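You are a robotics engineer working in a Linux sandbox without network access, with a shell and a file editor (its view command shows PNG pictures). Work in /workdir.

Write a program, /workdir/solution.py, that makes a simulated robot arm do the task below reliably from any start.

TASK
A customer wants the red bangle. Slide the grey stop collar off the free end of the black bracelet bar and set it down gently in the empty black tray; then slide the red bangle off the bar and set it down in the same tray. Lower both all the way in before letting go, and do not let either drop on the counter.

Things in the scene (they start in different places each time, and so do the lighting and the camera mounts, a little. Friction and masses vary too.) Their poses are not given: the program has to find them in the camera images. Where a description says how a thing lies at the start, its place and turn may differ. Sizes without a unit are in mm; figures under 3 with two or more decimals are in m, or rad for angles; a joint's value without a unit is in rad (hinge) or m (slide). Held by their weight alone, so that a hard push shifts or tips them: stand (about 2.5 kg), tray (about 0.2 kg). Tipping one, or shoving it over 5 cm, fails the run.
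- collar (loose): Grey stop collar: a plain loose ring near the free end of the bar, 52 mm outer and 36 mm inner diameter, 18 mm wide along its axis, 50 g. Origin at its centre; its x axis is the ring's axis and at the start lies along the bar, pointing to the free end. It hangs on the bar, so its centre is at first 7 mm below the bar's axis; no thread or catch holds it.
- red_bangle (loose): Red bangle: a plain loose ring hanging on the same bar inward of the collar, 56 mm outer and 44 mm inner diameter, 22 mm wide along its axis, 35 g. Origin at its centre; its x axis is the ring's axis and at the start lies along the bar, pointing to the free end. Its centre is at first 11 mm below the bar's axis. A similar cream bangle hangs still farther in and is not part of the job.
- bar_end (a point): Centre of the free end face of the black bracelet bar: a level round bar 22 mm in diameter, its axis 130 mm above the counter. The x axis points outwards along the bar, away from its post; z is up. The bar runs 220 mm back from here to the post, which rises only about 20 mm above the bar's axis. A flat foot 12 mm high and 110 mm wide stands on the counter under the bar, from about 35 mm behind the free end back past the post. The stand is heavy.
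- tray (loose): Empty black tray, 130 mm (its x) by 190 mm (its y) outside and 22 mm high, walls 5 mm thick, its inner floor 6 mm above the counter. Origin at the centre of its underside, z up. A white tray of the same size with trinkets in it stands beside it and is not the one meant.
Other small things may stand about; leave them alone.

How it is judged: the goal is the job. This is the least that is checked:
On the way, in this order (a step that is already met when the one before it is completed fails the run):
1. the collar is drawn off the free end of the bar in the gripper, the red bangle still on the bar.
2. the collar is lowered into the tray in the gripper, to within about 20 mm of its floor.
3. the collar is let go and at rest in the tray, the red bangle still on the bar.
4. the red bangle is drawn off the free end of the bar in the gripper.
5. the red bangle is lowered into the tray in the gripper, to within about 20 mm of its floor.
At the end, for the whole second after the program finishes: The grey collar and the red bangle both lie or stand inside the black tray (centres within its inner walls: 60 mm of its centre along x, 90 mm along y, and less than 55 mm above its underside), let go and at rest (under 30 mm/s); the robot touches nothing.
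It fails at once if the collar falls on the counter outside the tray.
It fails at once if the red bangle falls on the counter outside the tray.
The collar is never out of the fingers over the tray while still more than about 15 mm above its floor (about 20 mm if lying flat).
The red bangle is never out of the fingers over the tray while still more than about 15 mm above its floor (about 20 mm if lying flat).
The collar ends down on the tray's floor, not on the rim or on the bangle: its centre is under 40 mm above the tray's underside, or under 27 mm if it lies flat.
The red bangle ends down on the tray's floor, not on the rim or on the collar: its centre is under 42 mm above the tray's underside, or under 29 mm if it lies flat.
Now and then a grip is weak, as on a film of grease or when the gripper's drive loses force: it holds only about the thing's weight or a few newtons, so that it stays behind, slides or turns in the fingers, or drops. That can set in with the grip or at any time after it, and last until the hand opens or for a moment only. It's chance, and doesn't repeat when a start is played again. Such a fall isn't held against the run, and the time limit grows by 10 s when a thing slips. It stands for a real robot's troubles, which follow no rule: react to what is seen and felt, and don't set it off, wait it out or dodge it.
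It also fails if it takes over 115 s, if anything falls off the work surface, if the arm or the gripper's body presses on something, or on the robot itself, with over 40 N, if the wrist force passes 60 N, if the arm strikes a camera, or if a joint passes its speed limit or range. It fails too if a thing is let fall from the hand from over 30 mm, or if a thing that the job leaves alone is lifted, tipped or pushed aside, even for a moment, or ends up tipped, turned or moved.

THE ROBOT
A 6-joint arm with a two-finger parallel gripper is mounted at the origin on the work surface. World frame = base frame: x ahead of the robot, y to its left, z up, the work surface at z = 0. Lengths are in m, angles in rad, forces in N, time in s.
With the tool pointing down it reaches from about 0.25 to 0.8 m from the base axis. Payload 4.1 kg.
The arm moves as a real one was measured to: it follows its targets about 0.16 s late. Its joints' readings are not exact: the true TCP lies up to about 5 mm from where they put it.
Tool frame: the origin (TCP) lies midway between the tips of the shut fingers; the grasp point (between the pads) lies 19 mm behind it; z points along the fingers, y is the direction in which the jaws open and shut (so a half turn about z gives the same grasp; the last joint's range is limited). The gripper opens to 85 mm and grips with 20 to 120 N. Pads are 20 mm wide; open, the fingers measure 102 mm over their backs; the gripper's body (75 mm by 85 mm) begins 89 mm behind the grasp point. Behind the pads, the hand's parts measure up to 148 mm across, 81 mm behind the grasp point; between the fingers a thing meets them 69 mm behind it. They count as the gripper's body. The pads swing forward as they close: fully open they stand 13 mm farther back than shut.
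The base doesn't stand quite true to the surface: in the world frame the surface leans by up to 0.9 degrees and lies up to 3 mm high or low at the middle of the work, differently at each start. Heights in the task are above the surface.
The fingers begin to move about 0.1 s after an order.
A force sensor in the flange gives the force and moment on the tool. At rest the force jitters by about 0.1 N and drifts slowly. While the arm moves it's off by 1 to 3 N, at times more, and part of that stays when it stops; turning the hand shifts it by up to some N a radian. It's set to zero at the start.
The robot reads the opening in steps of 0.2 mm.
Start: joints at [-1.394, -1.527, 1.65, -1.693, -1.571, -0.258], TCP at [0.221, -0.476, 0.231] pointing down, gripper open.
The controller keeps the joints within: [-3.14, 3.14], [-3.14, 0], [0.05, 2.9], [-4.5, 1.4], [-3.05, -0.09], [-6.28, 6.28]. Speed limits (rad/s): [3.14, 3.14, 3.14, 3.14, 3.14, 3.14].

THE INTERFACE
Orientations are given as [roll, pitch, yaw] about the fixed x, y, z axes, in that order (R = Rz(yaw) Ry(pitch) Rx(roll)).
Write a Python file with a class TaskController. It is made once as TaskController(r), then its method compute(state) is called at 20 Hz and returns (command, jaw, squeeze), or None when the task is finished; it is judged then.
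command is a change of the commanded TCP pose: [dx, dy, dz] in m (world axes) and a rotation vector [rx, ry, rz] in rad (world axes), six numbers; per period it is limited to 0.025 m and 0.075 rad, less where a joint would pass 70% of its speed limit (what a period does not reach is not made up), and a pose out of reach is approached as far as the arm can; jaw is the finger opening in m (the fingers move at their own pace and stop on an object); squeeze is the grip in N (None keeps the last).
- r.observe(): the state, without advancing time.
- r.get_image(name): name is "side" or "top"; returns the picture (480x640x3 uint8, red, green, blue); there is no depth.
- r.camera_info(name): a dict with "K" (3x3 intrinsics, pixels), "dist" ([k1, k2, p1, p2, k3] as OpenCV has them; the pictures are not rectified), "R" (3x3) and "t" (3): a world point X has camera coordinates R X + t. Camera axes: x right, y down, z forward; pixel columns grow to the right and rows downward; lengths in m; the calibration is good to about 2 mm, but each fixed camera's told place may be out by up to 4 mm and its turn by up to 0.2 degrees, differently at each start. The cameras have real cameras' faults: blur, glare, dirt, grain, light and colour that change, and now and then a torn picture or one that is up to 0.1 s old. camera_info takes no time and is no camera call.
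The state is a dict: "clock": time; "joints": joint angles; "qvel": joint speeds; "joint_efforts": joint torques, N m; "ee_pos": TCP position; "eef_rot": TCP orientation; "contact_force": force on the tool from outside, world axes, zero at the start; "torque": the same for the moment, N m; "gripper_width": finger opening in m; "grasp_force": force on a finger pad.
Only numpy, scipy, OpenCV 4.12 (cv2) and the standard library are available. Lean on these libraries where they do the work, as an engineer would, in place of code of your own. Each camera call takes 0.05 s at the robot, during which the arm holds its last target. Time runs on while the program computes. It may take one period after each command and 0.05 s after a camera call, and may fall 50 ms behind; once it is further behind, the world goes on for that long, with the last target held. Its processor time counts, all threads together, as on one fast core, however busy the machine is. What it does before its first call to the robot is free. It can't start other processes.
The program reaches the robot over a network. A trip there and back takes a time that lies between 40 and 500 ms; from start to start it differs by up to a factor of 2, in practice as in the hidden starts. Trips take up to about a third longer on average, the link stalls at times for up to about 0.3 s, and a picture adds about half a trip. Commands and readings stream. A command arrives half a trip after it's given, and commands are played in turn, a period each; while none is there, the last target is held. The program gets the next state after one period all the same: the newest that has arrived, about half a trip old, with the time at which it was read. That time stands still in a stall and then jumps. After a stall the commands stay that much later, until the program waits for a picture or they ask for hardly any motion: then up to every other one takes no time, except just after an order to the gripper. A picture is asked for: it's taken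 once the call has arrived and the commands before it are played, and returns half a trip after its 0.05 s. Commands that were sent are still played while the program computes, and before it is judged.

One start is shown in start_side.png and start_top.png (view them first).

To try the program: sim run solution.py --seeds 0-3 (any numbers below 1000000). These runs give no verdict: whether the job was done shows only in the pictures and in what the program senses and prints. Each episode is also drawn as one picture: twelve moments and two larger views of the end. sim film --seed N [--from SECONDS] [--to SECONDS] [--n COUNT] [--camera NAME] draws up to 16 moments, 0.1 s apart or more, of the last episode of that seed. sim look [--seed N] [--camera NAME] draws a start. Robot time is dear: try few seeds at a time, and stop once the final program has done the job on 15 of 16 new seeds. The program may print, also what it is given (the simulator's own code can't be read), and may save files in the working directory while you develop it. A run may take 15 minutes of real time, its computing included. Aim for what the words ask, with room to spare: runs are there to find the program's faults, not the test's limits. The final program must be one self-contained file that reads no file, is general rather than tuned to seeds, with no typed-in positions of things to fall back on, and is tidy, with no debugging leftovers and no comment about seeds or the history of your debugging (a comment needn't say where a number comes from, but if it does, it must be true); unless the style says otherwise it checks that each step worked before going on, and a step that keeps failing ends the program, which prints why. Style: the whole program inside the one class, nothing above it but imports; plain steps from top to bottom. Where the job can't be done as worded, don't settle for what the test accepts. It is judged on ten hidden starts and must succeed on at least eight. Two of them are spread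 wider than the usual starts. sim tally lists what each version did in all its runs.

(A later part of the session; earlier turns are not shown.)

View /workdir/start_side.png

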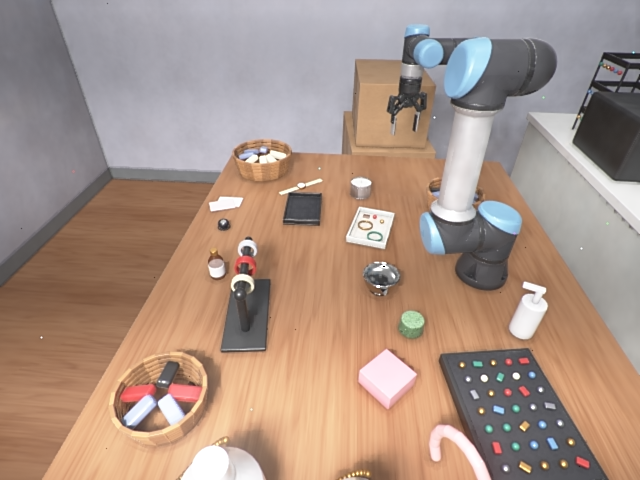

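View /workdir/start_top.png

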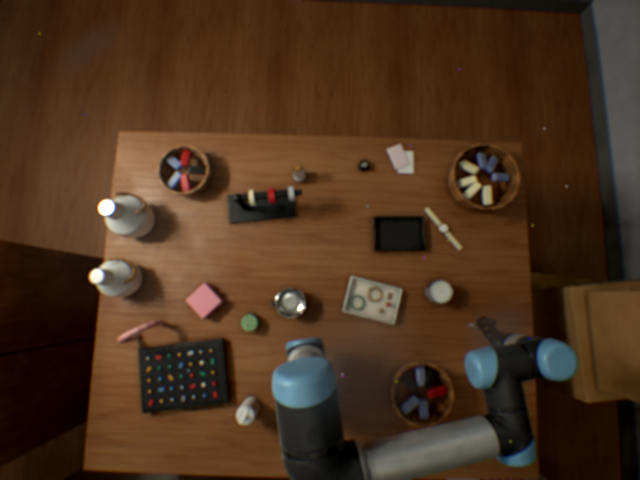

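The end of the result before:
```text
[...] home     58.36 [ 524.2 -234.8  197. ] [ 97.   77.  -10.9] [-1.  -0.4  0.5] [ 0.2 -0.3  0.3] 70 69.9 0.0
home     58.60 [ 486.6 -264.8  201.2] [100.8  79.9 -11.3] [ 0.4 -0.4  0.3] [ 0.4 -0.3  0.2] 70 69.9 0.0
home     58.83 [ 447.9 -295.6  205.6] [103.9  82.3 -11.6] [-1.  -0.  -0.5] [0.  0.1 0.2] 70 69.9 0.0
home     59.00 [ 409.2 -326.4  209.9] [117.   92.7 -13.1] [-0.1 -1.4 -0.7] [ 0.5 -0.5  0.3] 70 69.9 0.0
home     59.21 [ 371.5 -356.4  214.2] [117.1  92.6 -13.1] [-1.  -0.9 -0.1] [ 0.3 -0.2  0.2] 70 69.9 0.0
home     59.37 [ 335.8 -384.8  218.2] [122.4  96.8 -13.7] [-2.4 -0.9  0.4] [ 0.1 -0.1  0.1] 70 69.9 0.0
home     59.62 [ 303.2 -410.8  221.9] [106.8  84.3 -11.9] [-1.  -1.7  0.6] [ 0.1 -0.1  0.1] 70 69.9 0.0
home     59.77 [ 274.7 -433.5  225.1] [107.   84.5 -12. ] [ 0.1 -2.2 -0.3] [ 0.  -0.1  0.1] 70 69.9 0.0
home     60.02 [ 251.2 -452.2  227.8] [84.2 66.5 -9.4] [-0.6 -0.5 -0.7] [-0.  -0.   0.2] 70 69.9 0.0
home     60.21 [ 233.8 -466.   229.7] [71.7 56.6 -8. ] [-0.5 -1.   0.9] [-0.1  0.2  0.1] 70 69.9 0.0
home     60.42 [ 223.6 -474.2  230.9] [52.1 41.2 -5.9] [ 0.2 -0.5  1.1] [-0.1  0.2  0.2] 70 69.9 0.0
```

```bash
cd /workdir; cat > sp.py <<'E'
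import pickle,sys,cv2,numpy as np
pics=pickle.load(open(sys.argv[1],'rb'))[1]; T=[]
for t,p in pics:
    a=np.vstack([p['side'][160:320,190:350],p['top'][140:300,260:420]])[...,::-1]
    a=cv2.resize(a,None,fx=2,fy=2,interpolation=cv2.INTER_CUBIC); cv2.putText(a,t,(5,20),0,.7,(255,255,255),2);T.append(a)
T+=[T[0]*0]*(-len(T)%6)
cv2.imwrite('pics/z.png',np.vstack([np.hstack(T[i:i+6]) for i in range(0,len(T),6)]))
E
python3 sp.py data/x2.pkl
```

View /workdir/pics/z.png

View /workdir/pics/film_13_2.png

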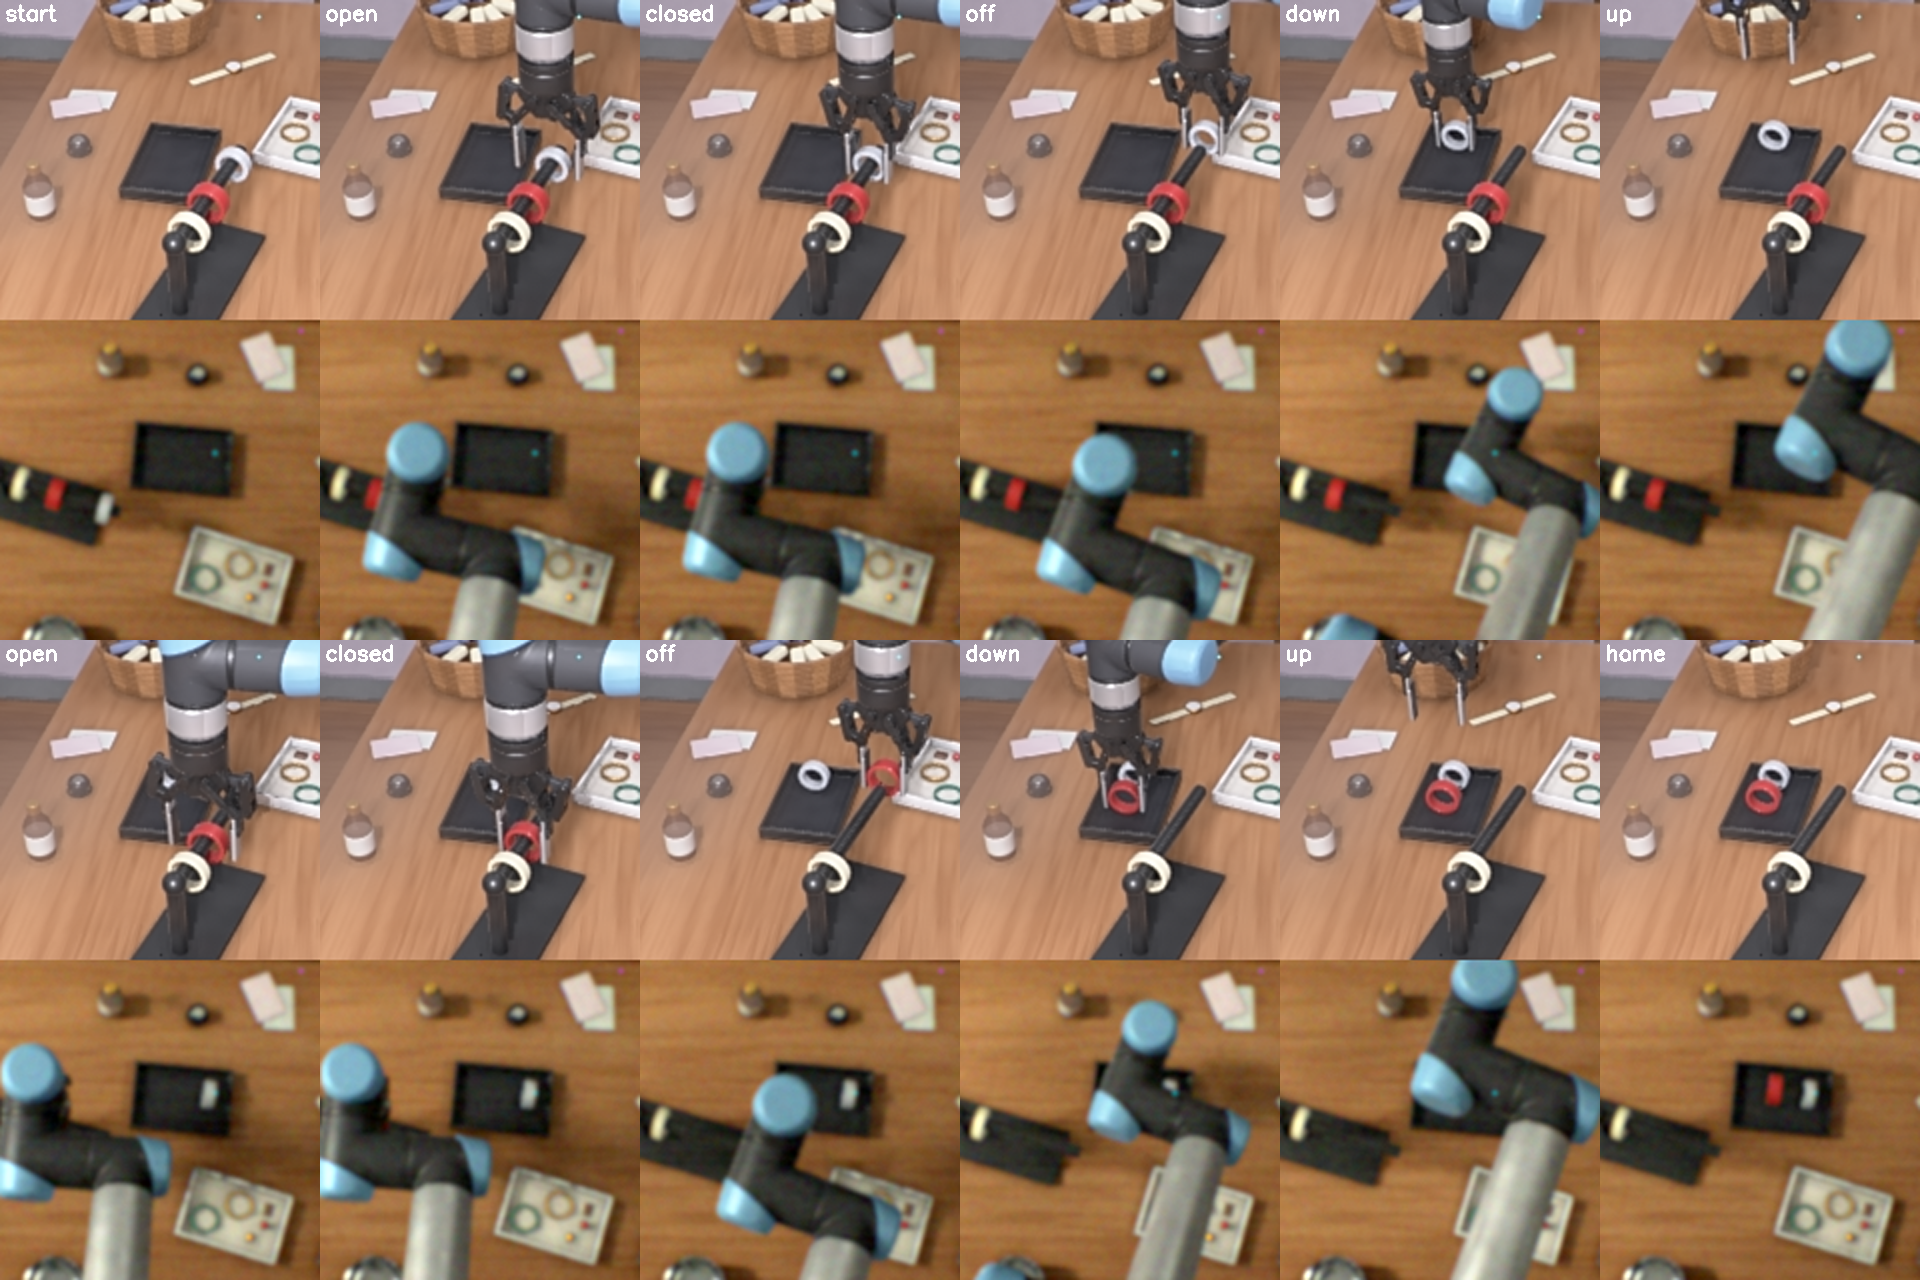

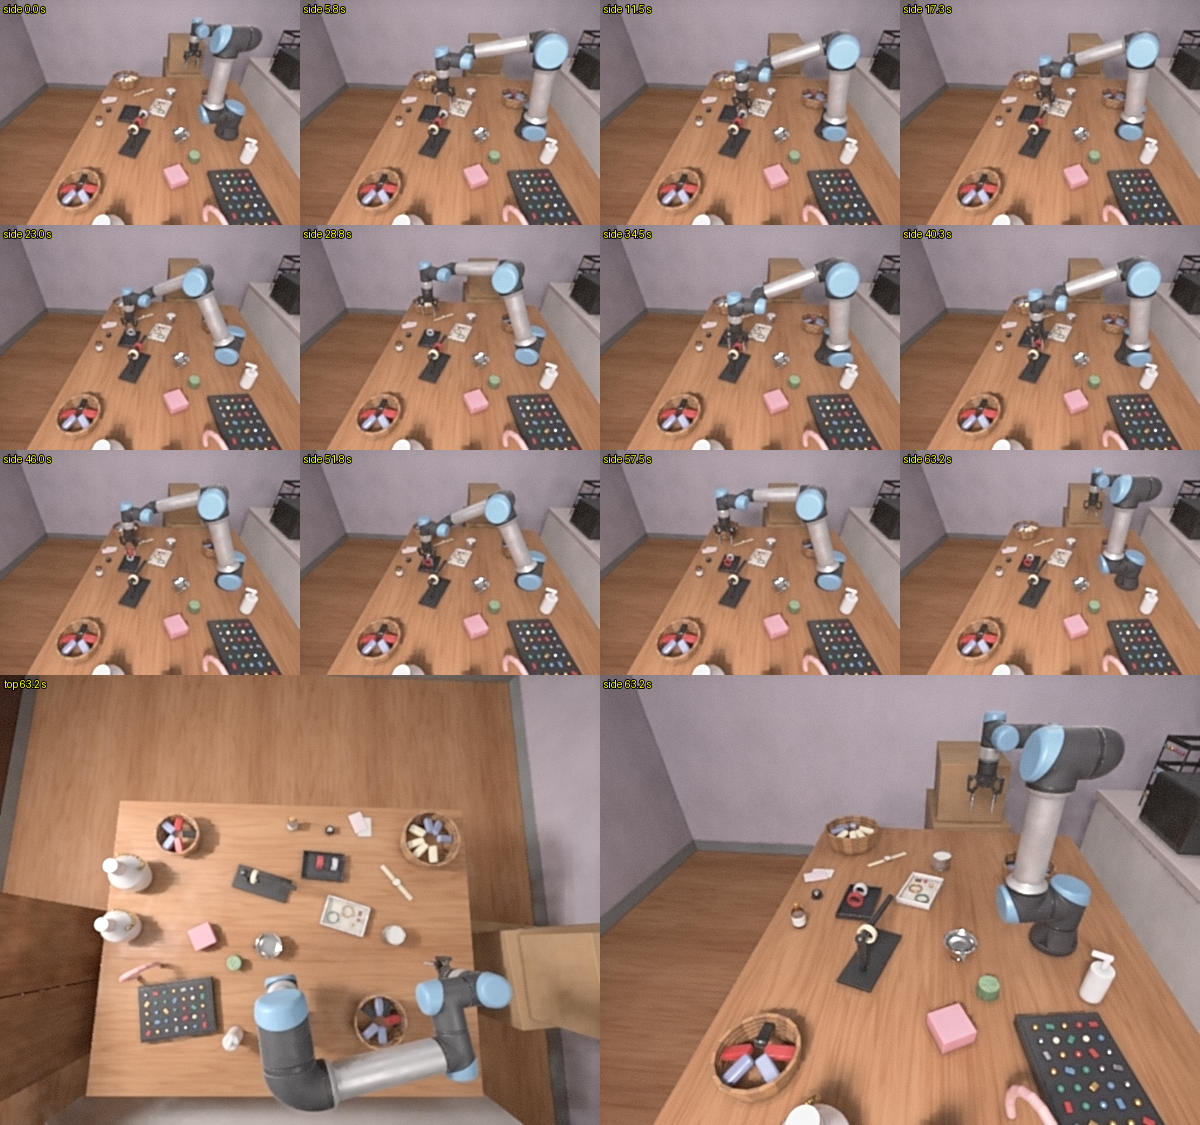

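```bash
cd /workdir; rm pics/look_*; for s in $(seq 100 147); do sim look --seed $s --camera top | sed 's/picture: //'; done > l.txt; python3 -c "
import cv2,numpy as np
T=[cv2.imread(f.strip())[130:340,170:480] for f in open('l.txt')]
cv2.imwrite('pics/z.png',np.vstack([np.hstack(T[i:i+6]) for i in range(0,48,6)]))"; rm pics/look_*
```

View /workdir/pics/z.png

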